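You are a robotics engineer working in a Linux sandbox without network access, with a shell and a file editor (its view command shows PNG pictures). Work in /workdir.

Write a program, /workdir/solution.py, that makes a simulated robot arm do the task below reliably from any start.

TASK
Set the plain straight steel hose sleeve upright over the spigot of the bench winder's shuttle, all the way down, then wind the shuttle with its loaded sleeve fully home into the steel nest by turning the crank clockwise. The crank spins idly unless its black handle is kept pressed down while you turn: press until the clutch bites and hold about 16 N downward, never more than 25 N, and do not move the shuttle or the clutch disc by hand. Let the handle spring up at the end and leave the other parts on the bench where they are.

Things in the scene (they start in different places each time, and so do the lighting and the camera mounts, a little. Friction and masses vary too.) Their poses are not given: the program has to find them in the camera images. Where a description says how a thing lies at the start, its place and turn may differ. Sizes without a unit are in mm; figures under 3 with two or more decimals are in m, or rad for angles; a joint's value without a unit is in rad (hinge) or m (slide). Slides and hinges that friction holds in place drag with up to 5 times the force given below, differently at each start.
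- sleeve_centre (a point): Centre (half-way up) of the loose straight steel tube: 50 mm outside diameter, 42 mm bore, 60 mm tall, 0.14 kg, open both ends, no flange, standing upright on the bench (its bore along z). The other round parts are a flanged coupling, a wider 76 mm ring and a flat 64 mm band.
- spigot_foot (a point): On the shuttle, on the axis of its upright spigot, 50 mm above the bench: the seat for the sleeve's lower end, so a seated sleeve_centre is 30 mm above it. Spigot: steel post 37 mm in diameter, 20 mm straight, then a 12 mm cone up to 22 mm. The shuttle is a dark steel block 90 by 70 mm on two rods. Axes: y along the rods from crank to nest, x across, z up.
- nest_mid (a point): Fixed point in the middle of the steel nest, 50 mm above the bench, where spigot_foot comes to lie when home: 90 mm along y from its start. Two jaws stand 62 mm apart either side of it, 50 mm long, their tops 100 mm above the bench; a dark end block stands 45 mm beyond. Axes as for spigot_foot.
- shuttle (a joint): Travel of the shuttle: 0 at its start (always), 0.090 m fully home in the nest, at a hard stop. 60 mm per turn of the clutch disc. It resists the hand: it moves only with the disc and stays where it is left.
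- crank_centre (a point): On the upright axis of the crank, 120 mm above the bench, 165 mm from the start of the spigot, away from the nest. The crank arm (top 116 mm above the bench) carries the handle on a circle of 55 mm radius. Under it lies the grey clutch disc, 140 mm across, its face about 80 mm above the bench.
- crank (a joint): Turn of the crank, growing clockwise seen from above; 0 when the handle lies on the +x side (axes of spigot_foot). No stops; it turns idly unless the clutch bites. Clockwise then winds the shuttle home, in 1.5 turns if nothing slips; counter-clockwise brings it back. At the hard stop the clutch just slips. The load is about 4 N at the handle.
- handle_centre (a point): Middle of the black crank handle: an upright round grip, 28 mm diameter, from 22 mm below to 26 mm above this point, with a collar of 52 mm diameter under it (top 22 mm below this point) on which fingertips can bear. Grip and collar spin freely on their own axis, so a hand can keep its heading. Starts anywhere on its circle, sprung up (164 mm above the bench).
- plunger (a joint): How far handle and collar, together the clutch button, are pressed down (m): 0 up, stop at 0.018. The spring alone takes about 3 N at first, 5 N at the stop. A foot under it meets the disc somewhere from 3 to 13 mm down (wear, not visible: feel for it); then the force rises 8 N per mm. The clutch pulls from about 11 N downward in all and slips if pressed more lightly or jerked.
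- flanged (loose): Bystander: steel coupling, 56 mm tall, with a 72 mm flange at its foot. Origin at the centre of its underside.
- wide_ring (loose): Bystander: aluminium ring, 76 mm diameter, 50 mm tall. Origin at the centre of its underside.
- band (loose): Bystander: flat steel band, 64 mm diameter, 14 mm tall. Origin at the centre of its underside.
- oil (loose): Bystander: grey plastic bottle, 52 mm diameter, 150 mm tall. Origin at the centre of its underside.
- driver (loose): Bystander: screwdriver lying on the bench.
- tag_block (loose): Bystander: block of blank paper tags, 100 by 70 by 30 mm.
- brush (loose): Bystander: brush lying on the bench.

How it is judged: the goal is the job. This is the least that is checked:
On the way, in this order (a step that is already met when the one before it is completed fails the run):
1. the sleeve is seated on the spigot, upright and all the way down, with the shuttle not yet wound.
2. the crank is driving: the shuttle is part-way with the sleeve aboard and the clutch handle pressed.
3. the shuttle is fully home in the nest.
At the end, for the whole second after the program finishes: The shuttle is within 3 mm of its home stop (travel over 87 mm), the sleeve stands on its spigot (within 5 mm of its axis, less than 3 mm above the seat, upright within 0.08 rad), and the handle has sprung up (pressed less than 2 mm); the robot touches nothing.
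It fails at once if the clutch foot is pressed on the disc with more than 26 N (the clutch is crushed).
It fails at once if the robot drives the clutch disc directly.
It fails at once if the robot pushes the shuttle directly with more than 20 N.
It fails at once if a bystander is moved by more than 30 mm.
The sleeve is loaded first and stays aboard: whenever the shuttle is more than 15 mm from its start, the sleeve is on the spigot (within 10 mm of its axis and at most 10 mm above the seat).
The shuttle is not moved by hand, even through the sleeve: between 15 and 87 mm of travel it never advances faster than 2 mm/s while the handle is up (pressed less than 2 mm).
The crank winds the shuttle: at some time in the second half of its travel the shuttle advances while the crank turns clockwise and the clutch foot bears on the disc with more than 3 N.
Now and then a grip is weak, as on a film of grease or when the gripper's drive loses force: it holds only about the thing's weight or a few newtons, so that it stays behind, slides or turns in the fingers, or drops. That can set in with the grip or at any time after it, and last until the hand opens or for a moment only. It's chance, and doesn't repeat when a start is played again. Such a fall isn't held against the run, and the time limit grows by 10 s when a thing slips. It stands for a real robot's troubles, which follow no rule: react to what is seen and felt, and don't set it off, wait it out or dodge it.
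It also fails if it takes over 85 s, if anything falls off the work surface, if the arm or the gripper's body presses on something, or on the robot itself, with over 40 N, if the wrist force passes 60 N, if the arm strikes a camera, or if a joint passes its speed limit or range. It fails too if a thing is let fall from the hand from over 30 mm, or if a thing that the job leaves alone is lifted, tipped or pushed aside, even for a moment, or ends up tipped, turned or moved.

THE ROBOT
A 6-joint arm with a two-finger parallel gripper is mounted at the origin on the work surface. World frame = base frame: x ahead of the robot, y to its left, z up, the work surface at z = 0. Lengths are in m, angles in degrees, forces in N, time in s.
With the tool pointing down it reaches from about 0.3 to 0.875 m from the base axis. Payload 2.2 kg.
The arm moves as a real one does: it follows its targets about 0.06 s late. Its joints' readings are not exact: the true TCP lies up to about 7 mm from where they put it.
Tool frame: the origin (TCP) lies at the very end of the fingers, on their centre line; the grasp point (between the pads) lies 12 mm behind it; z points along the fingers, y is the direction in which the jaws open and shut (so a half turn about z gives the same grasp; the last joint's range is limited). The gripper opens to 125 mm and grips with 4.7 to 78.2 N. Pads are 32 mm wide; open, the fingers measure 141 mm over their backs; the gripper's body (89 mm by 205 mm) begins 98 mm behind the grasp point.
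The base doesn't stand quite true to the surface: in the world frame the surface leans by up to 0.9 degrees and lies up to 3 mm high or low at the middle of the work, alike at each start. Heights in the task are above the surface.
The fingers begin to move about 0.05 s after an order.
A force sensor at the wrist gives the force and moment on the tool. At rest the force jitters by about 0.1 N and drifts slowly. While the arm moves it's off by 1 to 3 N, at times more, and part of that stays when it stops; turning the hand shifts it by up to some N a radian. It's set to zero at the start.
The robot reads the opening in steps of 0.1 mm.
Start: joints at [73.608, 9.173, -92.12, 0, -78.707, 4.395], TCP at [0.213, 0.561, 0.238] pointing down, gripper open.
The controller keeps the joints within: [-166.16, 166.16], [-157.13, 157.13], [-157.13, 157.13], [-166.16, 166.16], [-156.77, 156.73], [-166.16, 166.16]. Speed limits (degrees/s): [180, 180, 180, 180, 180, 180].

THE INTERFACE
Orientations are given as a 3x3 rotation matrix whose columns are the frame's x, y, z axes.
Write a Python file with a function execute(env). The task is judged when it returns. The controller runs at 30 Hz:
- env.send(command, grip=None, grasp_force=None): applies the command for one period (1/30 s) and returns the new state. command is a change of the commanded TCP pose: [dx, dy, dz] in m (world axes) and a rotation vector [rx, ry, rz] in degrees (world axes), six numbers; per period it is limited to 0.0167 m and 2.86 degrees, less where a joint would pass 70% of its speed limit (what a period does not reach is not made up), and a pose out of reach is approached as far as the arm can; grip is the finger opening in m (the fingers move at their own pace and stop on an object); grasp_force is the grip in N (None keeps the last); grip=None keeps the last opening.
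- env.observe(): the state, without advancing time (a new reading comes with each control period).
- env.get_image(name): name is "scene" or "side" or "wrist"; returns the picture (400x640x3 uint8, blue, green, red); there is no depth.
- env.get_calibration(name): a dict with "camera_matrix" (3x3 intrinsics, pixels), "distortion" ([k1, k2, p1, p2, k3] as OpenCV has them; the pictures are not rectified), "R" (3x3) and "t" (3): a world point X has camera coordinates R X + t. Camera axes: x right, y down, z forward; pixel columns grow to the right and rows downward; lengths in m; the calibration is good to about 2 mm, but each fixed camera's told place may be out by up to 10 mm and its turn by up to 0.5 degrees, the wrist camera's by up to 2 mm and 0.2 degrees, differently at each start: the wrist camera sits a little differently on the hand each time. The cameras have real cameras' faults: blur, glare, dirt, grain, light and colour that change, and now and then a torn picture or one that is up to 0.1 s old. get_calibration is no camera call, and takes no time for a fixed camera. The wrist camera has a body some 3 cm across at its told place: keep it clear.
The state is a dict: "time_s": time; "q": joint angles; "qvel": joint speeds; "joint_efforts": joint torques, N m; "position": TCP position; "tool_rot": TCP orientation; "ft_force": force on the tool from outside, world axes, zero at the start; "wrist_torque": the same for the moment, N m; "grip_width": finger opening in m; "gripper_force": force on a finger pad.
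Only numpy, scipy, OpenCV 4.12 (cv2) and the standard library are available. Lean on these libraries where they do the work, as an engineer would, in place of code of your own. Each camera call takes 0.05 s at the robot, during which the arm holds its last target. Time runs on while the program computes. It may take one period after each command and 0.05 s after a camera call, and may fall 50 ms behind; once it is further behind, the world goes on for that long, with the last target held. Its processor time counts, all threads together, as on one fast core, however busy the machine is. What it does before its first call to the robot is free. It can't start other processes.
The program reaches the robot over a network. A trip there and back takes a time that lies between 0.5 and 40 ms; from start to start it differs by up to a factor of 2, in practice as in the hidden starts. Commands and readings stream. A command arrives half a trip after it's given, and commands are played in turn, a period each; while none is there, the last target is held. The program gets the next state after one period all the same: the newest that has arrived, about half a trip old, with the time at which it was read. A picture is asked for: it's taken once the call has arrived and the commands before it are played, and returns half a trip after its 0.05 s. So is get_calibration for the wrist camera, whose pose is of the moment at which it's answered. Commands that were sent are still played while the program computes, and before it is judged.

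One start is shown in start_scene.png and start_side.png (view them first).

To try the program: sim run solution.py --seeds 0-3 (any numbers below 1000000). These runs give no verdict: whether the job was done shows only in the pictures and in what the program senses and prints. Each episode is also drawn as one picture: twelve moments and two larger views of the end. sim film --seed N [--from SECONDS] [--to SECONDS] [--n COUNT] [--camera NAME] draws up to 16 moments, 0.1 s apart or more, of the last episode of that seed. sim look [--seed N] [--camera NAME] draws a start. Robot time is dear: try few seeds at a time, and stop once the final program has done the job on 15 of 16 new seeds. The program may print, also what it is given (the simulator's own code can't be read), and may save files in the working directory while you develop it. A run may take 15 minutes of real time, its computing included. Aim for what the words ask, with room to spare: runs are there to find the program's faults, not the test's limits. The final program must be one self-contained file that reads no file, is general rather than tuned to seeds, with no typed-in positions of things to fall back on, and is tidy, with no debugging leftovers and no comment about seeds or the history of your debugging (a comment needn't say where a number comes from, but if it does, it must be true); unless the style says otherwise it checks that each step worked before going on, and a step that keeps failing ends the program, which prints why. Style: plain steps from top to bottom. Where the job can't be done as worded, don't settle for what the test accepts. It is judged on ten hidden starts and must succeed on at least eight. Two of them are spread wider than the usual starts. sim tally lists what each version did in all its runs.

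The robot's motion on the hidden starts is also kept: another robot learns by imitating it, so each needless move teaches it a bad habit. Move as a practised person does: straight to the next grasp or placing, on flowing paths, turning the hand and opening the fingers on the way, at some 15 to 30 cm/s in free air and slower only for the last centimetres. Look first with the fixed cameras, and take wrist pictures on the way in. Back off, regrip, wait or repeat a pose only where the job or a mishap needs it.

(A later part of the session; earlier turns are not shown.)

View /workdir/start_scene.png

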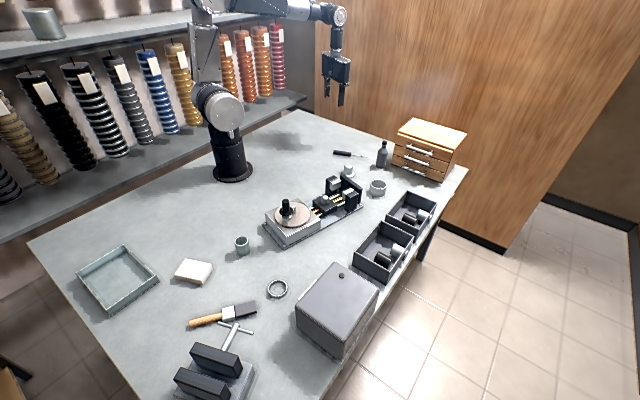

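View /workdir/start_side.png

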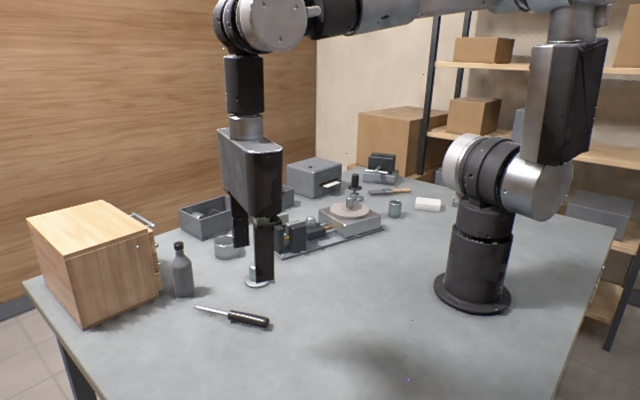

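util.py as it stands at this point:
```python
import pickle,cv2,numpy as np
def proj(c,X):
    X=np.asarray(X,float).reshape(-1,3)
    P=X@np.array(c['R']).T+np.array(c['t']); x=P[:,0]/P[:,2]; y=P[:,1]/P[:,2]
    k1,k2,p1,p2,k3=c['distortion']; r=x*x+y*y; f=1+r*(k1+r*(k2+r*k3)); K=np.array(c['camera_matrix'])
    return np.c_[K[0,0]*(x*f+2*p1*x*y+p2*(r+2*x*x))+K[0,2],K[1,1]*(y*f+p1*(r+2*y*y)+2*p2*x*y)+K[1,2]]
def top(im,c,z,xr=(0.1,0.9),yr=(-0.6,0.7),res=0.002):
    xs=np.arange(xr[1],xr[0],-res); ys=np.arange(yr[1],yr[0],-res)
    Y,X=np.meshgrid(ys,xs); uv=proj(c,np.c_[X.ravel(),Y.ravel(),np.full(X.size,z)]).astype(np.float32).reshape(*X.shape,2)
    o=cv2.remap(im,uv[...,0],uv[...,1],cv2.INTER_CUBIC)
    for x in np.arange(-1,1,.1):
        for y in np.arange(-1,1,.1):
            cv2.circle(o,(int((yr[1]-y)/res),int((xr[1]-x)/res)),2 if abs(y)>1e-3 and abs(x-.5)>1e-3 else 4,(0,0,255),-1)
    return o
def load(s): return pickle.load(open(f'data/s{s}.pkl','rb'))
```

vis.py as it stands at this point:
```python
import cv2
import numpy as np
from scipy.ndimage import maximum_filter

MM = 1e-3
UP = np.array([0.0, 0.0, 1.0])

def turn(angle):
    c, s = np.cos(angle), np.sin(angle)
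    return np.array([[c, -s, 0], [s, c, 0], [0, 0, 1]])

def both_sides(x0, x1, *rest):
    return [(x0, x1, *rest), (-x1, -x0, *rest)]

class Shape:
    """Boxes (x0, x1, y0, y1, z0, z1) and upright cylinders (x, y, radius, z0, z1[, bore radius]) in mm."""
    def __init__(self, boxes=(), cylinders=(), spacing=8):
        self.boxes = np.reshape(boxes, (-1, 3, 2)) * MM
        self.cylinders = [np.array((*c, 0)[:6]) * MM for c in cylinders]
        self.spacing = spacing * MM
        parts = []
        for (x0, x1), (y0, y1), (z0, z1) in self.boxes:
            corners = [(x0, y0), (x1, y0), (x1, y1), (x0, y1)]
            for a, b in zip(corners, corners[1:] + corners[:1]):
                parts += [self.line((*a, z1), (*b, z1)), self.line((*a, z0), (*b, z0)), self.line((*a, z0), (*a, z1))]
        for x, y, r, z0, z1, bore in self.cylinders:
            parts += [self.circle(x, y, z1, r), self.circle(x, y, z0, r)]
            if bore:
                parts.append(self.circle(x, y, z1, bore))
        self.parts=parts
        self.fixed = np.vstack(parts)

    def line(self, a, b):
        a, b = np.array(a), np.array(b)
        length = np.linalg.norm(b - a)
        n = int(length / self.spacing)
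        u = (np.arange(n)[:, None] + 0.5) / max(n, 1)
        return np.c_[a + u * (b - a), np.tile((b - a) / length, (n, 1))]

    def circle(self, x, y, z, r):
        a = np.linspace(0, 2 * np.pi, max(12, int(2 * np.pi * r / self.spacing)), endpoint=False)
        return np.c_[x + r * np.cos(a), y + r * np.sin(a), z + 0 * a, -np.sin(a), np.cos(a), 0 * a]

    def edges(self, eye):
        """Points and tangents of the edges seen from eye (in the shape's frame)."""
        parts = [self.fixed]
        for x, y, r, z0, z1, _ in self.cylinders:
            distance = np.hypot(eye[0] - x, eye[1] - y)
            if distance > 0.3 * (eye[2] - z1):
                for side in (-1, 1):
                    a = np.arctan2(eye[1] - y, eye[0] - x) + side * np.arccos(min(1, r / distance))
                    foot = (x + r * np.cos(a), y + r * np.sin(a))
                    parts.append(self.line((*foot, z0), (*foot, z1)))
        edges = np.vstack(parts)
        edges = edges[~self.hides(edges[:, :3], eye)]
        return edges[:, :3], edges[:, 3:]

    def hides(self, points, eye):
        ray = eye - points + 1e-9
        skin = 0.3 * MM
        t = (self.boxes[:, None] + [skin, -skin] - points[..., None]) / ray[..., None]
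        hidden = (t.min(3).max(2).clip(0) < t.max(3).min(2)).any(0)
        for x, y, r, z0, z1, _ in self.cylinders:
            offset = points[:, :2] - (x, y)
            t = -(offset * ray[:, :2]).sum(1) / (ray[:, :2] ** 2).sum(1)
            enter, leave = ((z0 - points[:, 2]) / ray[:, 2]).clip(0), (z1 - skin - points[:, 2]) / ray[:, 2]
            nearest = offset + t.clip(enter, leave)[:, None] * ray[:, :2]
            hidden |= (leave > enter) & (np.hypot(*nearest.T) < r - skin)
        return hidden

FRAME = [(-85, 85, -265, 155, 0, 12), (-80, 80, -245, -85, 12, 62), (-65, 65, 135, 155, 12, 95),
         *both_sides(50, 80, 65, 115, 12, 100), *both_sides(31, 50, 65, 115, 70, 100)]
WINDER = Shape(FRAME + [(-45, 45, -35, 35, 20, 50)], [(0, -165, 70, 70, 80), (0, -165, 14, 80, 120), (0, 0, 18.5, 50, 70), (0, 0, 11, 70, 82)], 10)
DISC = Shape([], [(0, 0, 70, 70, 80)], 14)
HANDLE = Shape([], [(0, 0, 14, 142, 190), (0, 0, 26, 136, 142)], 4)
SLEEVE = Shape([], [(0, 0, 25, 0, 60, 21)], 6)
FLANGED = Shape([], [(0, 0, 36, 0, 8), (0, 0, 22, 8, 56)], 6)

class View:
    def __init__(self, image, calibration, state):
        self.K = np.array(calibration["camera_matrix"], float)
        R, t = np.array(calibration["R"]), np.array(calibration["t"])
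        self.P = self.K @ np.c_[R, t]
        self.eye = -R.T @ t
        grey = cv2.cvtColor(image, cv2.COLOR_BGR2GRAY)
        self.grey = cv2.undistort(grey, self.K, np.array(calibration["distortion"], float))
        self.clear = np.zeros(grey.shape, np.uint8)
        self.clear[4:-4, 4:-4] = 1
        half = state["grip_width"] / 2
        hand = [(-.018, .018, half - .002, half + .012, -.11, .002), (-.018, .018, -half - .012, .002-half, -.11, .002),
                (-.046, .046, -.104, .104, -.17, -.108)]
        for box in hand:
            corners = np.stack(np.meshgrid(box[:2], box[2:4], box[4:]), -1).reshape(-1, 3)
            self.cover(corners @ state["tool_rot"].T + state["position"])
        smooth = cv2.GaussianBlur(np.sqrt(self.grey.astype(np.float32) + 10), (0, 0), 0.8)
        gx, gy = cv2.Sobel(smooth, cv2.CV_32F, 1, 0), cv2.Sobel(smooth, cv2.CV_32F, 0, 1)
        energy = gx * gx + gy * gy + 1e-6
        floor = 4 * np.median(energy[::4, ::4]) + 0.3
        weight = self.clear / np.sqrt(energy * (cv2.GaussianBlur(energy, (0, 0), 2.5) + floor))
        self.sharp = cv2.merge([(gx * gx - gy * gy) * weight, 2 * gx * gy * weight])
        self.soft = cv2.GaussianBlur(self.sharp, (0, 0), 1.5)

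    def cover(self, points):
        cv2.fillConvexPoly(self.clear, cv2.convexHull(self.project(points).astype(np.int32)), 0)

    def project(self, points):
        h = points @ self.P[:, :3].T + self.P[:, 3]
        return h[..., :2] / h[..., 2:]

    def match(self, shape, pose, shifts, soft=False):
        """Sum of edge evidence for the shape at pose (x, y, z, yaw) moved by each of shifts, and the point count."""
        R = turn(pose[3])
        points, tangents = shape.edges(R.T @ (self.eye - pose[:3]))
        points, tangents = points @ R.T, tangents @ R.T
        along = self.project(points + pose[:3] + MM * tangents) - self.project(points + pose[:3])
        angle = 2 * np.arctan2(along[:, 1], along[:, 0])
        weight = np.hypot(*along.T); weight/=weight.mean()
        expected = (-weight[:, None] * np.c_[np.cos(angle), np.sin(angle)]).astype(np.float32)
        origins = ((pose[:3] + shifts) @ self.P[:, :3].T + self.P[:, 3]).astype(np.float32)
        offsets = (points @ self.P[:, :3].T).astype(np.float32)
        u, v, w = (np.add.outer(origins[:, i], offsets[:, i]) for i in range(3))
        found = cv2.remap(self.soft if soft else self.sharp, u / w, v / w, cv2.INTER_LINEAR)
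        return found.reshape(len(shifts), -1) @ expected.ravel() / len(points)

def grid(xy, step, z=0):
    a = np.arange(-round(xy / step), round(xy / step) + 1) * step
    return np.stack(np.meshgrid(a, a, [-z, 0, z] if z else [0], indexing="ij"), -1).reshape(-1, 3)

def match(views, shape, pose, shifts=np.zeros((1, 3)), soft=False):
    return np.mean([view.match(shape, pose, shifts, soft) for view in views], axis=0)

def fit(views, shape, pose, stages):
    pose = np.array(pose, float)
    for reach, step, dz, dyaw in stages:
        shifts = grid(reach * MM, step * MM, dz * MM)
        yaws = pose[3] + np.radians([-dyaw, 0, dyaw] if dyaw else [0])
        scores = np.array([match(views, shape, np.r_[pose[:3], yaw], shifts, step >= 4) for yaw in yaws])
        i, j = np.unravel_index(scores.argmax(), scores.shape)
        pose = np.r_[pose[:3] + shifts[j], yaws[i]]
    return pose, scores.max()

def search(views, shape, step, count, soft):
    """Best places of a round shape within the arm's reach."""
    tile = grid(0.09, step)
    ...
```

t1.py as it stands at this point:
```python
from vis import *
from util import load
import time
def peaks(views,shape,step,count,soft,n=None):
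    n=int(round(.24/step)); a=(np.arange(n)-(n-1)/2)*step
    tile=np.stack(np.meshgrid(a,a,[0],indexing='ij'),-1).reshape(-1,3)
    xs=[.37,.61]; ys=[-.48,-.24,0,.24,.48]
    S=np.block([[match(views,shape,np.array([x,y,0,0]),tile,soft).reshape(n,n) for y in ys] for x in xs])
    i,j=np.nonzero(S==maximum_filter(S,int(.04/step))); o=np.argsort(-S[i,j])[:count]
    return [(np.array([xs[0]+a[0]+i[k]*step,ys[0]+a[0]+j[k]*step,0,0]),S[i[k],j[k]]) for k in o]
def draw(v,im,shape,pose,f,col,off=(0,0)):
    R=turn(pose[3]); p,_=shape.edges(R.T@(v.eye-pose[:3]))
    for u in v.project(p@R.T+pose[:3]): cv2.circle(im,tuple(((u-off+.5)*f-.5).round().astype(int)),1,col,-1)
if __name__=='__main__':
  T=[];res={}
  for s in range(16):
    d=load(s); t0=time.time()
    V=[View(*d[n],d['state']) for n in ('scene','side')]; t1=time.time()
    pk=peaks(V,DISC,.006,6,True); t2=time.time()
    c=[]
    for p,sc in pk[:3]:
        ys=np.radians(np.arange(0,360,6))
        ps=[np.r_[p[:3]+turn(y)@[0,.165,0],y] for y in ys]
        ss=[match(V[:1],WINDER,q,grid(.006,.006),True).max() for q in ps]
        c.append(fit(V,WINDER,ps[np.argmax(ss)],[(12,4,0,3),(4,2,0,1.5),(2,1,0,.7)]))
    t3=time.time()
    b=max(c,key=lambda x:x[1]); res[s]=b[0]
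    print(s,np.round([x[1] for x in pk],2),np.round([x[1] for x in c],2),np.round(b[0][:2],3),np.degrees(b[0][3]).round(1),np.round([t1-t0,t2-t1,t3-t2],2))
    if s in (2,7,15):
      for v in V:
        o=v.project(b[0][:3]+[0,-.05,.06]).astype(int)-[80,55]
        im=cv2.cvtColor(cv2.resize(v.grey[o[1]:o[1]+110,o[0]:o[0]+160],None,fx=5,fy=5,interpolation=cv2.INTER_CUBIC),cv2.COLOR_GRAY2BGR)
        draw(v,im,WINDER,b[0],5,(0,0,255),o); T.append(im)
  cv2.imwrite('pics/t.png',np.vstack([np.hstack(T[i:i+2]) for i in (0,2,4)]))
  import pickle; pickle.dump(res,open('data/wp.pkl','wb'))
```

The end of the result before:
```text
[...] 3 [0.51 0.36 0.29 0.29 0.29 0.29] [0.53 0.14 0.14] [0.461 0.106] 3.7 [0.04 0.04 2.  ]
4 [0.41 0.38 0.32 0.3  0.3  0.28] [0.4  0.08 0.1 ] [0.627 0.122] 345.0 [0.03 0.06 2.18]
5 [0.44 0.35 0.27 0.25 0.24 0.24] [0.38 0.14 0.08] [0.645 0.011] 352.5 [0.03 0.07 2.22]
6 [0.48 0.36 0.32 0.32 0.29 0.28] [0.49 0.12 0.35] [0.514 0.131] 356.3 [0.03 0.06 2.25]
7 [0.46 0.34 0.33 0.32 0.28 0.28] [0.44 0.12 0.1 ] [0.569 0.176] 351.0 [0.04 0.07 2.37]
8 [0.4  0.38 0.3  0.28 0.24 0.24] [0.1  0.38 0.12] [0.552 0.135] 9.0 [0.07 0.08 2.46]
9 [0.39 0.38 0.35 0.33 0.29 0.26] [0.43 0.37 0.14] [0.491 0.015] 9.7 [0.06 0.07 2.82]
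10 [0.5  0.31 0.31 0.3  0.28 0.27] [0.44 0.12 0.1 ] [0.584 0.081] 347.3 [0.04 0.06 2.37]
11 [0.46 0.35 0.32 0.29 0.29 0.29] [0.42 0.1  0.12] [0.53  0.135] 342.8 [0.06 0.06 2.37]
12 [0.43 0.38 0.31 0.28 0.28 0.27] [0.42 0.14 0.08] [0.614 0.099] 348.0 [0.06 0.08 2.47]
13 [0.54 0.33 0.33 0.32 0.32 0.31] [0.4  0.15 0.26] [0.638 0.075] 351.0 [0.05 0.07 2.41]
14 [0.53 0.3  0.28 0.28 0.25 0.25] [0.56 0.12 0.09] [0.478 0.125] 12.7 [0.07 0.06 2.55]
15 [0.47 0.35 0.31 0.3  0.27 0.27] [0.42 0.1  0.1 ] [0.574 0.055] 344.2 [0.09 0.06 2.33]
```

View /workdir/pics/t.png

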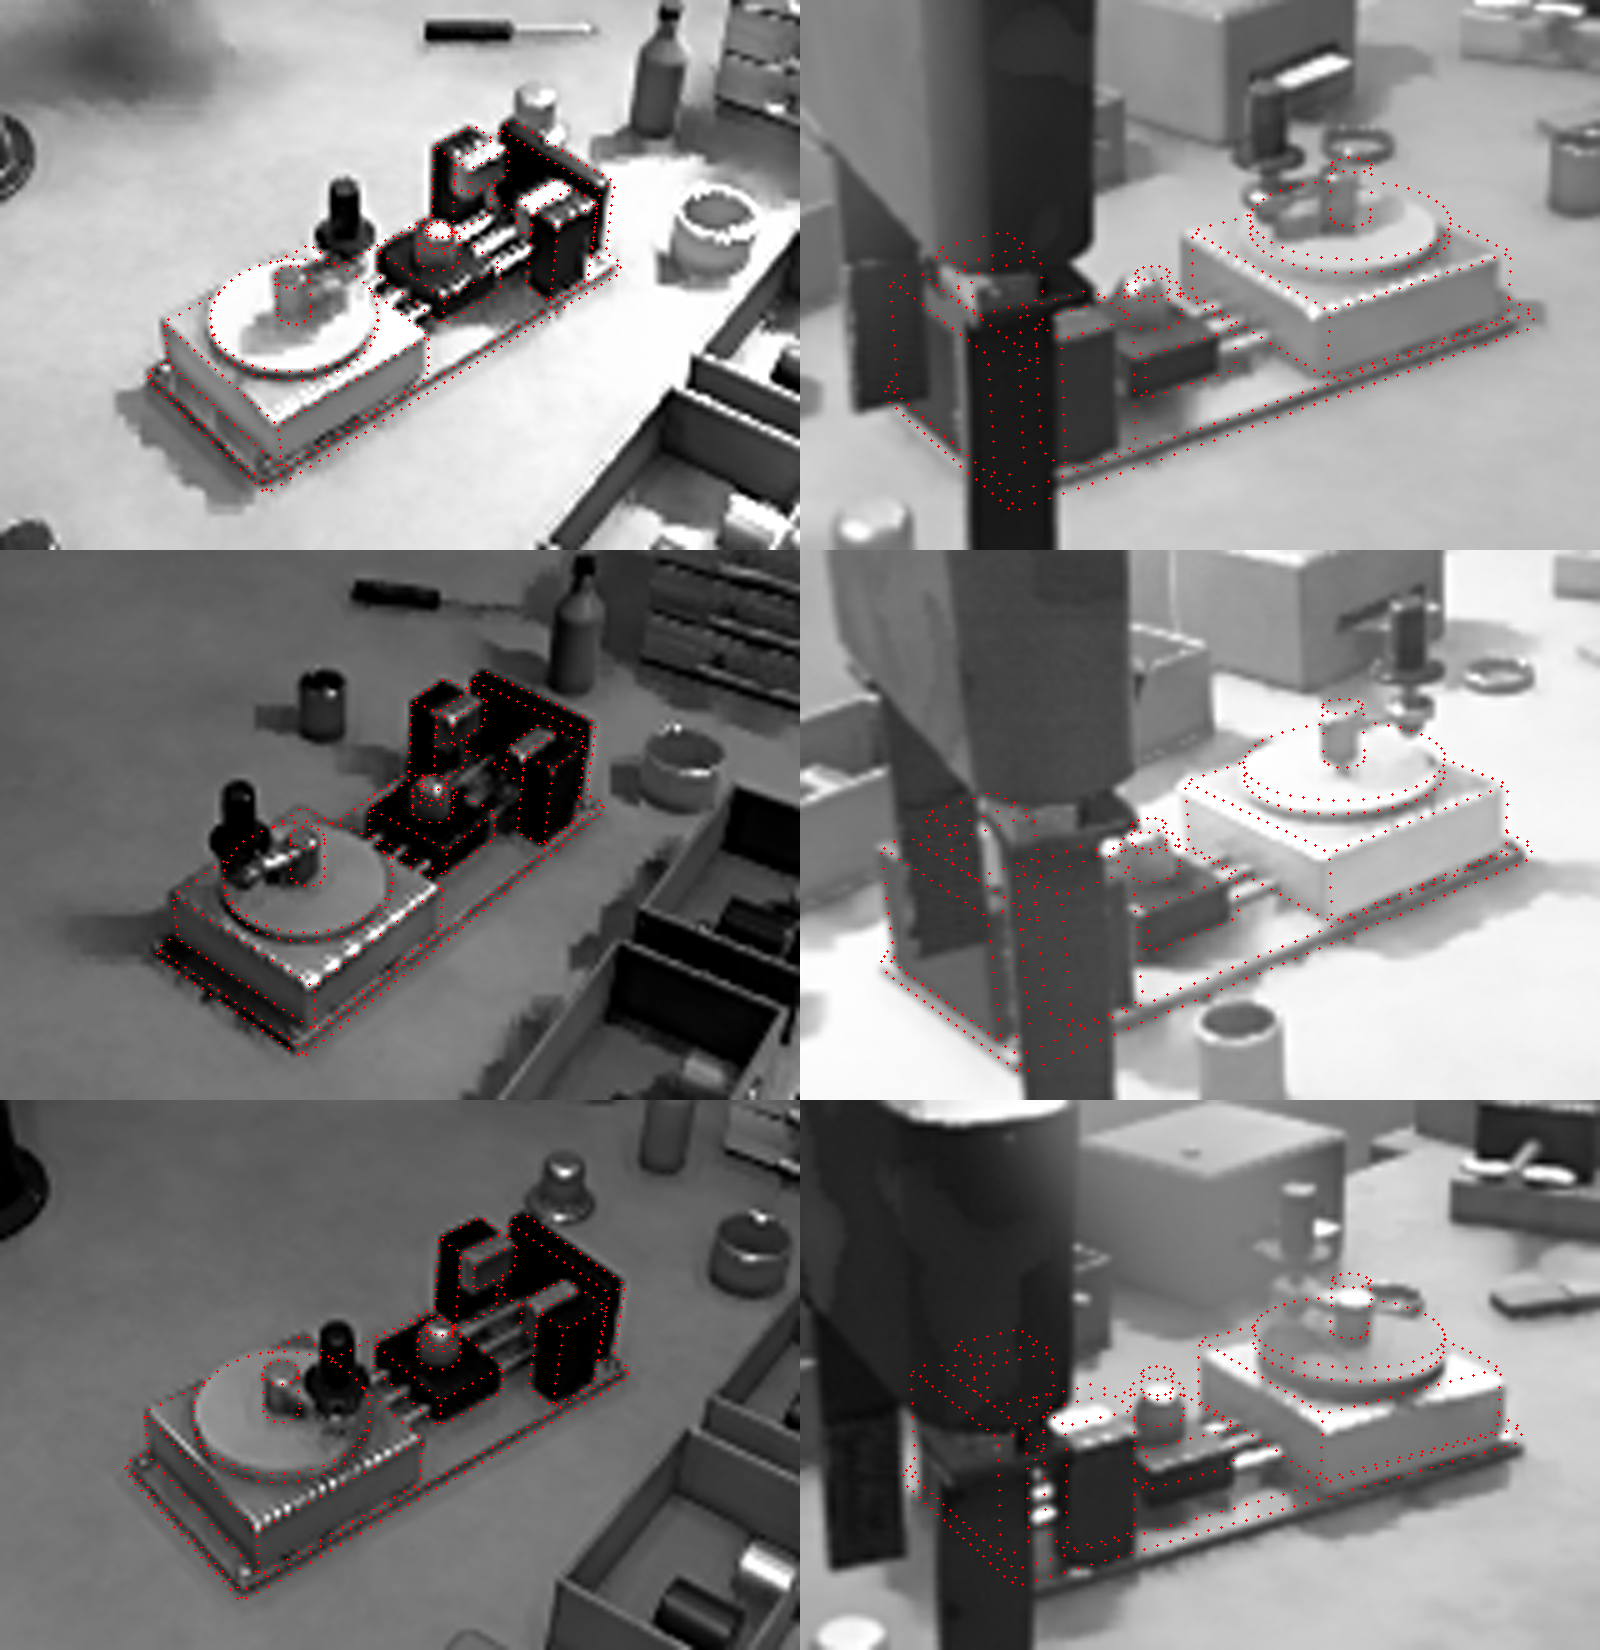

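```bash
cd /workdir; python3 - <<'E'
s=open('vis.py').read()
a=s.index('    def hides'); b=s.index('        for x, y, r, z0, z1, _ in self.cylinders:\n            offset')
s=s[:a]+'''    def hides(self, points, eye):
        skin = 0.3 * MM
        px, py, pz = start = np.ascontiguousarray(points.T)
        rx, ry, rz = ray = eye[:, None] - start + 1e-9
        low = (self.boxes[..., :1] + skin - start) / ray
        high = (self.boxes[..., 1:] - skin - start) / ray
        hidden = (np.minimum(low, high).max(1).clip(0) < np.maximum(low, high).min(1)).any(0)
        for x, y, r, z0, z1, _ in self.cylinders:
            enter, leave = np.maximum((z0 - pz) / rz, 0), (z1 - skin - pz) / rz
            t = np.clip(((x - px) * rx + (y - py) * ry) / (rx * rx + ry * ry), enter, leave)
            hidden |= (leave > enter) & ((px + t * rx - x) ** 2 + (py + t * ry - y) ** 2 < (r - skin) ** 2)
        return hidden

'''+s[s.index('FRAME ='):]
open('vis.py','w').write(s)
E
cat > t2.py <<'E'
from vis import *
from util import load
from t1 import draw
import pickle,time
wp=pickle.load(open('data/wp.pkl','rb'))
p=dict(px=85,py0=-265,py1=155,pz=12,hx=80,hy0=-245,hy1=-85,hz=62,ex=65,ey0=135,ey1=155,ez=95,ox0=50,ox1=80,oy=25,oz=100,jz=70,sz=20,dz0=70,dz1=80,hr=14,hubz=120)
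def mk(p,sp=5):
    g=type('o',(),p)
    return Shape([(-g.px,g.px,g.py0,g.py1,0,g.pz),(-g.hx,g.hx,g.hy0,g.hy1,g.pz,g.hz),(-g.ex,g.ex,g.ey0,g.ey1,g.pz,g.ez),*both_sides(g.ox0,g.ox1,90-g.oy,90+g.oy,g.pz,g.oz),*both_sides(31,g.ox0,65,115,g.jz,100),(-45,45,-35,35,g.sz,50)],[(0,-165,70,g.dz0,g.dz1),(0,-165,g.hr,g.dz1,g.hubz),(0,0,18.5,50,70),(0,0,11,70,82)],sp)
V=[]
for s in range(16):
    d=load(s)
    for n in ('scene','side'): V.append([View(*d[n],d['state']),wp[s].copy(),(s,n)])
for s in (1,2,3,4):
    sh,_=pickle.load(open(f'data/f{s}.pkl','rb')); W=[x for x in sh if x[0]=='wrist']
    for i in (2,3,6,7,8): V.append([View(*W[i][1:4]),wp[s].copy(),(s,i)])
M=mk(p)
for v in V: v[1],_=fit([v[0]],M,v[1],[(20,4,5,2),(4,2,4,1),(2,1,2,.5)])
for it in range(3):
    M=mk(p)
    for v in V: v[1],_=fit([v[0]],M,v[1],[(2,1,2,.4),(2,1,2,.4),(1,.5,1,.2),(1,.5,1,.2)])
    for k in p:
        ds=[-6,-4,-2,-1,0,1,2,4,6]; sc=[]
        for d in ds:
            M=mk({**p,k:p[k]+d},3); sc.append(np.mean([v[0].match(M,v[1],np.zeros((1,3)))[0] for v in V]))
        p[k]+=ds[np.argmax(sc)]
    print(p,max(sc))
M=mk(p);T=[]
for v in V:
    q,sc=fit([v[0]],M,v[1],[(1,.5,1,.2)])
    if v[2][0] in (1,2,3,4): print(v[2],np.round(q[:3]*1000,1),np.degrees(q[3]).round(1),round(sc,2))
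    if v[2] in [(2,6),(3,3),(4,2),(1,8)]:
        im=cv2.cvtColor(cv2.resize(v[0].grey//(2-v[0].clear),None,fx=1.5,fy=1.5),cv2.COLOR_GRAY2BGR); draw(v[0],im,M,q,1.5,(0,0,255)); T.append(im)
cv2.imwrite('pics/t.png',np.vstack([np.hstack(T[i:i+2]) for i in (0,2)]))
E
export OMP_NUM_THREADS=1; time python3 t2.py
```

View /workdir/pics/t.png

```text
{'px': 85, 'py0': -265, 'py1': 157, 'pz': 13, 'hx': 80, 'hy0': -245, 'hy1': -85, 'hz': 62, 'ex': 64, 'ey0': 135, 'ey1': 155, 'ez': 97, 'ox0': 51, 'ox1': 80, 'oy': 25, 'oz': 98, 'jz': 64, 'sz': 21, 'dz0': 66, 'dz1': 81, 'hr': 13, 'hubz': 119} 0.48370463
{'px': 85, 'py0': -265, 'py1': 157, 'pz': 14, 'hx': 80, 'hy0': -245, 'hy1': -86, 'hz': 62, 'ex': 64, 'ey0': 135, 'ey1': 155, 'ez': 97, 'ox0': 51, 'ox1': 80, 'oy': 25, 'oz': 98, 'jz': 65, 'sz': 22, 'dz0': 65, 'dz1': 82, 'hr': 13, 'hubz': 119} 0.491714
{'px': 85, 'py0': -265, 'py1': 157, 'pz': 14, 'hx': 80, 'hy0': -245, 'hy1': -86, 'hz': 62, 'ex': 64, 'ey0': 135, 'ey1': 155, 'ez': 98, 'ox0': 51, 'ox1': 80, 'oy': 25, 'oz': 98, 'jz': 65, 'sz': 22, 'dz0': 65, 'dz1': 82, 'hr': 13, 'hubz': 120} 0.49581316
(1, 'scene') [540.5 150.4  -6. ] 15.3 0.65
(1, 'side') [544.5 137.4 -17. ] 15.6 0.43
(2, 'scene') [532.3 141.4  -5. ] 346.1 0.66
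(2, 'side') [559.3 126.4 -17. ] 345.2 0.42
(3, 'scene') [453.8 115.1 -13. ] 2.9 0.63
(3, 'side') [464.3 104.6  -5. ] 3.5 0.59
(4, 'scene') [627.  121.9  -1. ] 345.2 0.68
(4, 'side') [630.  124.4 -12. ] 348.9 0.26
(1, 2) [532.5 152.9  -8. ] 16.0 0.37
(1, 3) [531.5 153.9  -5. ] 16.0 0.36
(1, 6) [533.5 155.9  -8. ] 16.3 0.61
(1, 7) [534.5 156.9  -8. ] 16.6 0.51
(1, 8) [538.  156.4 -11. ] 16.3 0.36
(2, 2) [532.3 133.4  -7. ] 347.1 0.35
(2, 3) [529.8 134.4 -14. ] 346.4 0.29
(2, 6) [528.8 135.4 -11. ] 346.7 0.69
(2, 7) [530.3 135.4  -9. ] 346.8 0.58
(2, 8) [532.3 133.9  -8. ] 348.5 0.23
(3, 2) [451.8 115.6  -2. ] 3.5 0.35
(3, 3) [448.3 118.1 -12. ] 3.7 0.33
(3, 6) [455.3 116.6  -6. ] 3.7 0.45
(3, 7) [451.3 117.6  -7. ] 3.5 0.75
(3, 8) [485.3  86.6   2. ] 0.2 0.01
(4, 2) [633.  124.9 -10. ] 346.7 0.4
(4, 3) [632.5 126.4 -18. ] 346.3 0.33
(4, 6) [633.  125.4  -9. ] 346.8 0.52
(4, 7) [633.  128.9  -5. ] 346.0 0.19
(4, 8) [632.5 124.4 -10. ] 346.2 0.77

real	2m27.522s
user	2m18.355s
sys	0m4.707s
```

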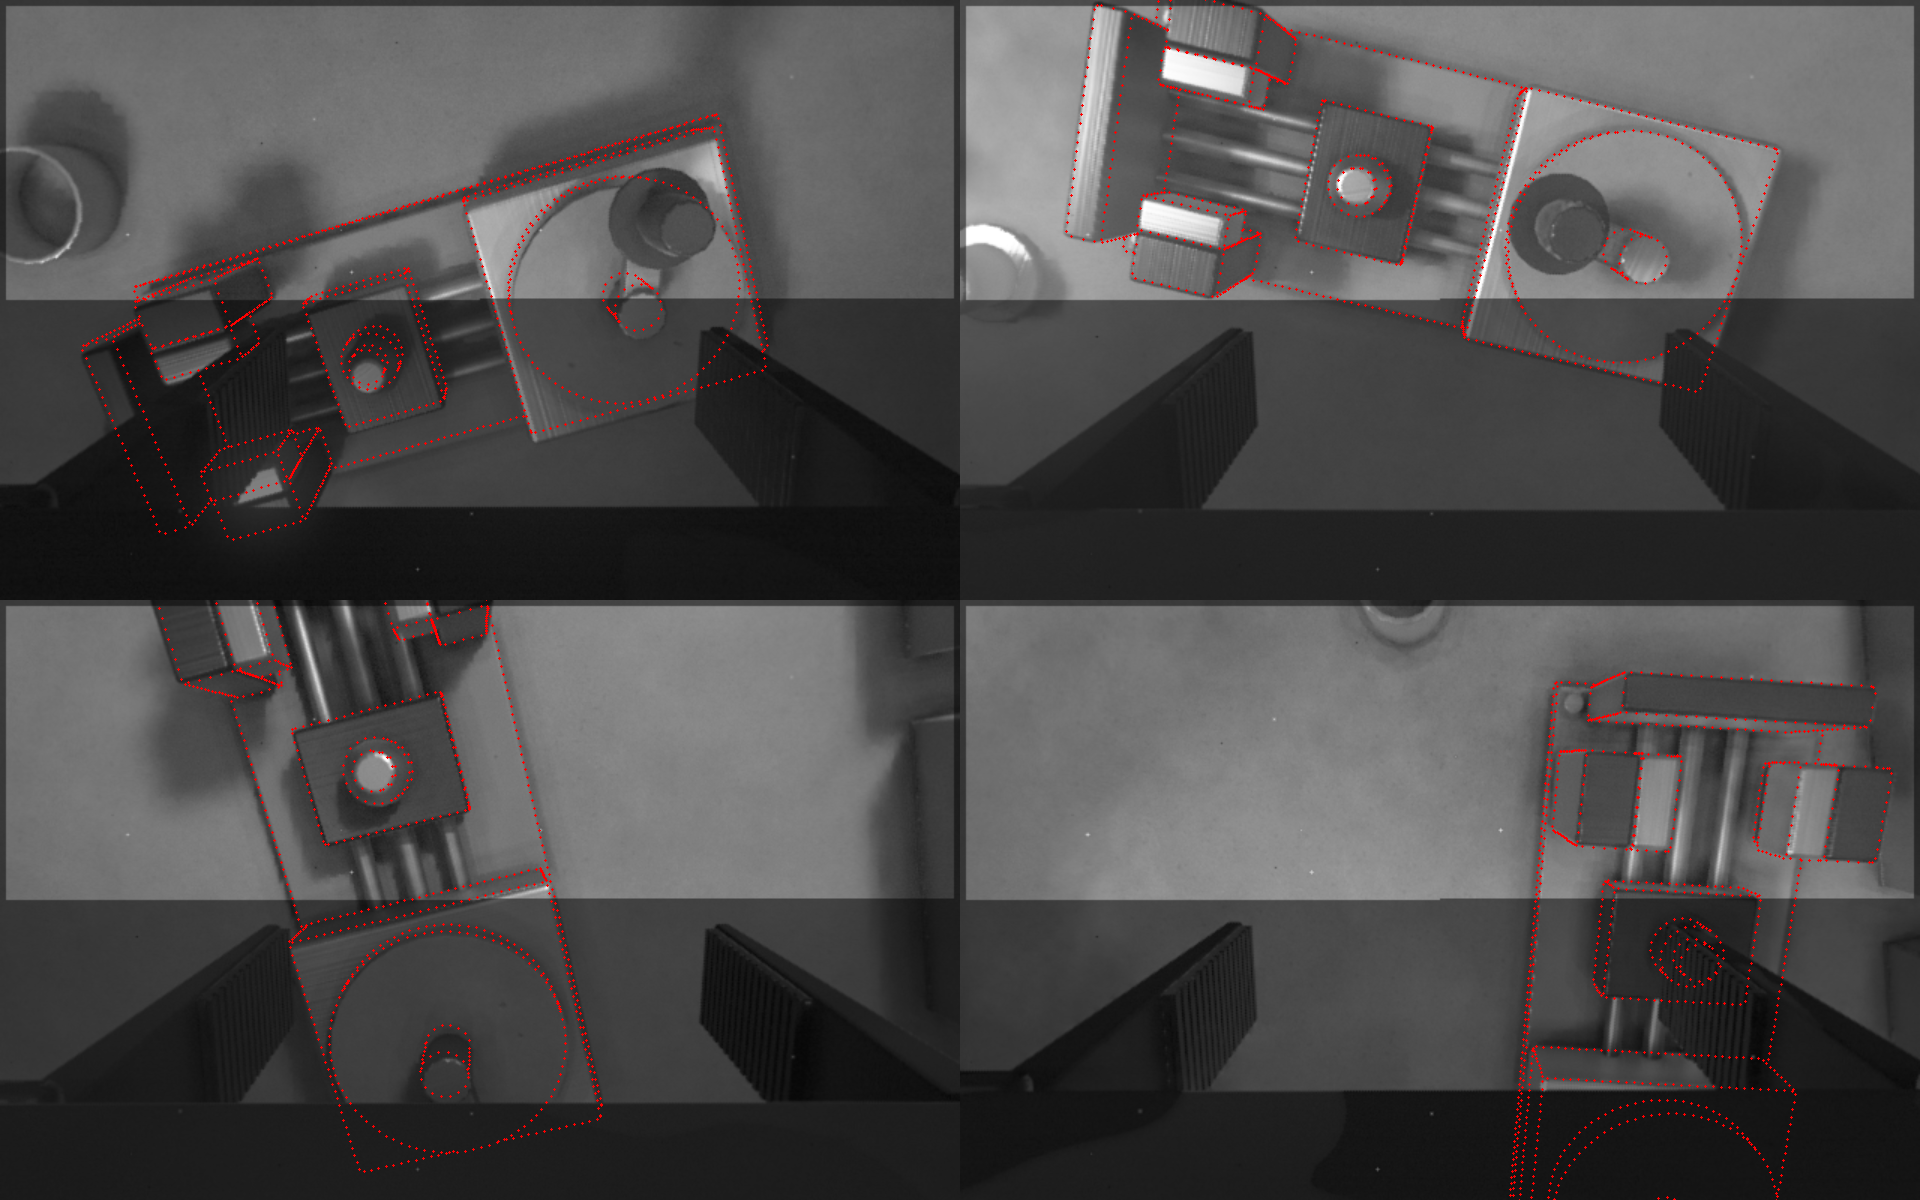

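```bash
cd /workdir; python3 - <<'E'
s=open('vis.py').read()
a=s.index('FRAME ='); b=s.index('class View')
s=s[:a]+'''FRAME = [(-85, 85, -265, 157, 0, 13), (-80, 80, -245, -85, 13, 62), (-64, 64, 135, 155, 13, 98),
         *both_sides(51, 80, 65, 115, 13, 99), *both_sides(31, 51, 65, 115, 65, 100)]
CRANK=[(0, -165, 70, 65, 81), (0, -165, 13, 81, 120)]
WINDER = Shape(FRAME + [(-45, 45, -35, 35, 22, 50)], CRANK+[(0, 0, 18.5, 50, 70), (0, 0, 11, 81, 82)], 10)
DISC = Shape([], [(0, 0, 70, 65, 81)], 14)
HANDLE = Shape([], [(0, 0, 14, 142, 190), (0, 0, 26, 137, 142)], 4)
SLEEVE = Shape([], [(0, 0, 25, 0, 60, 21)], 7)
FLANGED = Shape([], [(0, 0, 36, 0, 7), (0, 0, 22, 7, 56)], 7)
RING = Shape([], [(0, 0, 38, 0, 50, 34)], 10)
BOTTLE = Shape([], [(0, 0, 26, 0, 100), (0, 0, 11, 120, 150)], 10)

'''+s[b:]
s=s.replace("(-.046, .046, -.104, .104, -.17, -.108)","(-.025, .025, -.104, .104, -.19, -.128)").replace("-.11, .002)","-.13, .002)")
s=s[:s.index('def fit')]+'''def fit(views, shape, pose, stages):
    pose = np.array(pose, float)
    for reach, step, dz, dyaw in stages:
        shifts = grid(reach * MM, step * MM, dz * MM)
        sight = views[0].eye - pose[:3] - shape.top*UP
        shifts[:, :2] += shifts[:, 2:] * sight[:2] / sight[2]
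        yaws = pose[3] + np.radians([-dyaw, 0, dyaw] if dyaw else [0])
        scores = np.array([match(views, shape, np.r_[pose[:3], yaw], shifts, step >= 4) for yaw in yaws])
        i, j = np.unravel_index(scores.argmax(), scores.shape)
        pose = np.r_[pose[:3] + shifts[j], yaws[i]]
    return pose, scores.max()
'''
s=s.replace("        self.parts=parts\n","").replace("self.fixed = np.vstack(parts)","self.fixed = np.vstack(parts)\n        self.top=self.fixed[:,2].mean()")
open('vis.py','w').write(s)
E
cat > t3.py <<'E'
from vis import *
from util import load
from t1 import draw
import pickle,time
wp=pickle.load(open('data/wp.pkl','rb'))
def smap(v,shape,step=.004,soft=False):
    n=int(round(.24/step)); a=(np.arange(n)-(n-1)/2)*step
    tile=np.stack(np.meshgrid(a,a,[0],indexing='ij'),-1).reshape(-1,3)
    xs=[.37,.61]; ys=[-.48,-.24,0,.24,.48]
    S=np.block([[v.match(shape,np.array([x,y,0,0]),tile,soft).reshape(n,n) for y in ys] for x in xs])
    return S
for s in range(16):
    d=load(s); V=[View(*d[n],d['state']) for n in ('scene','side')]
    w,_=fit(V[:1],WINDER,wp[s],[(12,4,0,2),(4,2,0,1),(2,1,0,.5)])
    w2,sc=fit(V[1:],WINDER,w,[(40,4,0,0),(4,2,0,0),(2,1,0,0)])
    print(s,'side shift',np.round((w2-w)[:2]*1000),round(sc,2))
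    sh=w2[:3]-w[:3]; V[1].P[:,3]+=V[1].P[:,:3]@sh; V[1].eye-=sh
    for name,shape in (('sleeve',SLEEVE),('flanged',FLANGED),('bottle',BOTTLE)):
        t0=time.time()
        M=[maximum_filter(smap(v,shape),5) for v in V]
        S=cv2.GaussianBlur(M[0]+M[1],(0,0),1)
        i,j=np.nonzero(S==maximum_filter(S,11)); o=np.argsort(-S[i,j])
        out=[]
        for k in o:
            p=np.array([.252+i[k]*.004,-.598+j[k]*.004,0]); l=turn(w[3]).T@(p-w[:3])
            if abs(l[0])<.1 and -.28<l[1]<.17: continue
            out.append(f'({p[0]:.2f},{p[1]:.2f}) {M[0][i[k],j[k]]:.2f} {M[1][i[k],j[k]]:.2f}')
            if len(out)==4: break
        print('   ',name,' | '.join(out),round(time.time()-t0,2))
E
export OMP_NUM_THREADS=1; time python3 t3.py
```

```text
0 side shift [-21.  22.] 0.38
    sleeve (0.53,-0.22) 0.99 1.03 | (0.61,0.49) 0.45 0.57 | (0.70,0.36) 0.57 0.46 | (0.67,-0.59) 0.30 0.61 0.45
    flanged (0.52,-0.22) 0.57 0.72 | (0.52,0.37) 0.37 0.63 | (0.70,0.36) 0.28 0.55 | (0.60,0.50) 0.35 0.47 0.74
    bottle (0.60,0.50) 0.50 0.78 | (0.54,-0.24) 0.35 0.29 | (0.68,0.45) 0.21 0.40 | (0.72,0.30) 0.33 0.25 0.32
1 side shift [-21.  13.] 0.42
    sleeve (0.62,0.48) 0.58 0.63 | (0.52,-0.36) 0.69 0.40 | (0.68,0.45) 0.43 0.58 | (0.63,0.36) 0.33 0.70 0.27
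    flanged (0.51,-0.35) 0.81 0.54 | (0.64,0.36) 0.42 0.62 | (0.61,0.49) 0.40 0.53 | (0.35,-0.49) 0.48 0.30 0.33
    bottle (0.61,0.48) 0.42 0.79 | (0.65,0.52) 0.19 0.40 | (0.56,0.51) 0.21 0.36 | (0.64,0.57) 0.23 0.32 0.24
2 side shift [ 1. 15.] 0.43
    sleeve (0.48,-0.32) 1.00 0.94 | (0.70,0.34) 0.64 0.51 | (0.57,0.49) 0.57 0.53 | (0.47,-0.38) 0.43 0.47 0.29
    flanged (0.48,-0.32) 0.73 0.70 | (0.70,0.33) 0.52 0.45 | (0.48,0.41) 0.29 0.65 | (0.69,-0.31) 0.63 0.27 0.45
    bottle (0.57,0.49) 0.62 0.64 | (0.48,-0.32) 0.31 0.52 | (0.59,0.54) 0.34 0.27 | (0.62,0.57) 0.30 0.28 0.34
3 side shift [-4.  7.] 0.56
    sleeve (0.43,-0.29) 0.93 1.06 | (0.68,0.33) 0.73 0.38 | (0.73,-0.40) 0.53 0.47 | (0.62,0.47) 0.51 0.48 0.33
    flanged (0.42,-0.28) 0.71 0.59 | (0.66,0.34) 0.59 0.57 | (0.72,-0.39) 0.45 0.44 | (0.61,0.48) 0.38 0.39 0.37
    bottle (0.62,0.47) 0.52 0.62 | (0.42,-0.27) 0.35 0.44 | (0.72,0.48) 0.06 0.50 | (0.73,-0.39) 0.15 0.39 0.36
4 side shift [-10.  22.] 0.26
    sleeve (0.50,0.36) 0.83 0.63 | (0.55,0.46) 0.65 0.47 | (0.47,-0.33) 0.52 0.41 | (0.62,-0.42) 0.36 0.44 0.32
    flanged (0.47,-0.33) 0.73 0.62 | (0.55,0.46) 0.65 0.60 | (0.68,-0.33) 0.50 0.45 | (0.50,0.36) 0.46 0.41 0.35
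    bottle (0.55,0.46) 0.76 0.47 | (0.59,0.50) 0.36 0.20 | (0.58,0.53) 0.39 0.17 | (0.52,0.53) 0.36 0.16 0.44
5 side shift [-8. 18.] 0.37
    sleeve (0.41,0.39) 0.81 0.70 | (0.55,0.45) 0.64 0.62 | (0.69,0.30) 0.55 0.64 | (0.52,-0.34) 0.45 0.38 0.5
    flanged (0.52,-0.34) 0.65 0.63 | (0.42,0.38) 0.55 0.65 | (0.56,0.43) 0.40 0.45 | (0.40,-0.51) 0.36 0.41 0.32
    bottle (0.55,0.44) 0.63 0.80 | (0.41,0.37) 0.54 0.29 | (0.63,0.56) 0.28 0.33 | (0.52,-0.33) 0.22 0.35 0.49
6 side shift [ 3. -1.] 0.47
    sleeve (0.54,0.53) 0.60 0.50 | (0.50,-0.30) 0.65 0.42 | (0.39,0.42) 0.57 0.41 | (0.61,-0.45) 0.31 0.50 0.19
    flanged (0.49,-0.29) 0.79 0.57 | (0.54,0.53) 0.60 0.50 | (0.68,0.32) 0.41 0.47 | (0.40,-0.50) 0.47 0.30 0.28
    bottle (0.54,0.53) 0.63 0.71 | (0.56,-0.34) 0.39 0.16 | (0.60,-0.18) 0.15 0.36 | (0.50,0.50) 0.23 0.24 0.35
7 side shift [-5. 13.] 0.45
    sleeve (0.38,0.28) 1.07 0.83 | (0.45,-0.36) 0.44 0.61 | (0.56,0.49) 0.39 0.64 | (0.72,0.37) 0.63 0.34 0.24
    flanged (0.45,-0.37) 0.65 0.72 | (0.38,0.28) 0.76 0.51 | (0.67,-0.35) 0.50 0.53 | (0.55,0.49) 0.44 0.45 0.37
    bottle (0.55,0.49) 0.63 0.64 | (0.38,0.28) 0.39 0.24 | (0.61,0.37) 0.19 0.33 | (0.53,0.56) 0.19 0.30 0.34
8 side shift [-31.  12.] 0.39
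    sleeve (0.60,0.45) 0.56 0.52 | (0.45,-0.33) 0.40 0.62 | (0.72,0.32) 0.74 0.32 | (0.48,0.36) 0.38 0.49 0.26
    flanged (0.45,-0.33) 0.54 0.70 | (0.59,0.46) 0.56 0.52 | (0.70,-0.38) 0.56 0.43 | (0.72,0.33) 0.50 0.38 0.55
    bottle (0.59,0.45) 0.65 0.55 | (0.66,0.47) 0.16 0.39 | (0.70,-0.39) 0.25 0.24 | (0.52,-0.37) 0.19 0.26 0.29
9 side shift [-20.  31.] 0.45
    sleeve (0.39,-0.20) 0.85 0.89 | (0.64,0.31) 0.69 0.56 | (0.60,0.49) 0.55 0.52 | (0.67,-0.58) 0.32 0.65 0.44
    flanged (0.39,-0.20) 0.51 0.66 | (0.64,0.33) 0.47 0.64 | (0.60,0.49) 0.42 0.46 | (0.68,-0.37) 0.63 0.24 0.42
    bottle (0.59,0.49) 0.57 0.72 | (0.39,-0.20) 0.25 0.41 | (0.58,0.43) 0.24 0.40 | (0.59,0.02) 0.42 0.13 0.25
10 side shift [-18.  19.] 0.36
    sleeve (0.56,-0.25) 0.91 0.82 | (0.57,0.46) 0.74 0.63 | (0.68,0.33) 0.40 0.53 | (0.59,0.39) 0.48 0.42 0.24
    flanged (0.56,0.46) 0.68 0.49 | (0.56,-0.25) 0.54 0.40 | (0.58,-0.43) 0.36 0.42 | (0.69,0.33) 0.46 0.34 0.23
    bottle (0.56,0.46) 0.81 0.77 | (0.58,-0.27) 0.41 0.26 | (0.60,0.51) 0.40 0.22 | (0.52,0.43) 0.28 0.32 0.3
11 side shift [13. 22.] 0.36
    sleeve (0.38,-0.28) 0.85 0.96 | (0.55,0.45) 0.57 0.62 | (0.73,0.34) 0.69 0.39 | (0.45,-0.30) 0.57 0.40 0.3
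    flanged (0.38,-0.28) 0.58 0.54 | (0.55,0.46) 0.59 0.50 | (0.65,-0.38) 0.51 0.28 | (0.42,-0.53) 0.35 0.40 0.32
    bottle (0.55,0.45) 0.65 0.72 | (0.60,0.48) 0.32 0.35 | (0.39,-0.29) 0.25 0.36 | (0.62,0.56) 0.30 0.25 0.31
12 side shift [-8. 28.] 0.36
    sleeve (0.48,-0.37) 0.89 0.73 | (0.58,0.47) 0.50 0.64 | (0.60,0.39) 0.49 0.46 | (0.44,0.03) 0.45 0.40 0.38
    flanged (0.48,-0.37) 0.64 0.67 | (0.56,0.47) 0.56 0.57 | (0.44,0.03) 0.64 0.22 | (0.70,-0.31) 0.58 0.24 0.33
    bottle (0.58,0.47) 0.67 0.61 | (0.48,-0.37) 0.22 0.62 | (0.60,0.51) 0.29 0.35 | (0.63,0.57) 0.28 0.22 0.23
13 side shift [-16.  17.] 0.4
    sleeve (0.52,-0.37) 1.00 0.80 | (0.60,0.47) 0.70 0.65 | (0.70,0.34) 0.64 0.36 | (0.62,0.39) 0.47 0.44 0.37
    flanged (0.52,-0.37) 0.67 0.59 | (0.60,0.46) 0.52 0.56 | (0.71,0.34) 0.41 0.34 | (0.60,-0.45) 0.39 0.35 0.32
    bottle (0.59,0.47) 0.69 0.74 | (0.53,-0.38) 0.23 0.39 | (0.62,0.58) 0.36 0.29 | (0.55,0.44) 0.28 0.28 0.16
14 side shift [5. 3.] 0.63
    sleeve (0.54,-0.43) 1.04 0.41 | (0.58,0.50) 0.46 0.73 | (0.48,0.40) 0.56 0.65 | (0.62,-0.15) 0.26 0.77 0.27
    flanged (0.48,0.40) 0.55 0.79 | (0.53,-0.42) 0.67 0.59 | (0.70,0.35) 0.58 0.49 | (0.57,0.50) 0.48 0.47 0.36
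    bottle (0.58,0.50) 0.63 0.68 | (0.56,0.57) 0.41 0.26 | (0.73,-0.37) 0.19 0.40 | (0.54,-0.43) 0.31 0.25 0.16
15 side shift [-22.  24.] 0.48
    sleeve (0.42,-0.48) 1.01 0.84 | (0.56,0.50) 0.72 0.71 | (0.71,0.37) 0.77 0.51 | (0.51,0.37) 0.53 0.66 0.15
    flanged (0.41,-0.47) 0.75 0.62 | (0.52,0.37) 0.52 0.81 | (0.55,0.51) 0.65 0.58 | (0.71,0.37) 0.70 0.42 0.29
    bottle (0.56,0.50) 0.80 0.61 | (0.42,-0.48) 0.42 0.36 | (0.58,0.45) 0.51 0.25 | (0.73,-0.39) 0.29 0.32 0.31

real	0m20.633s
user	0m13.184s
sys	0m7.286s
```

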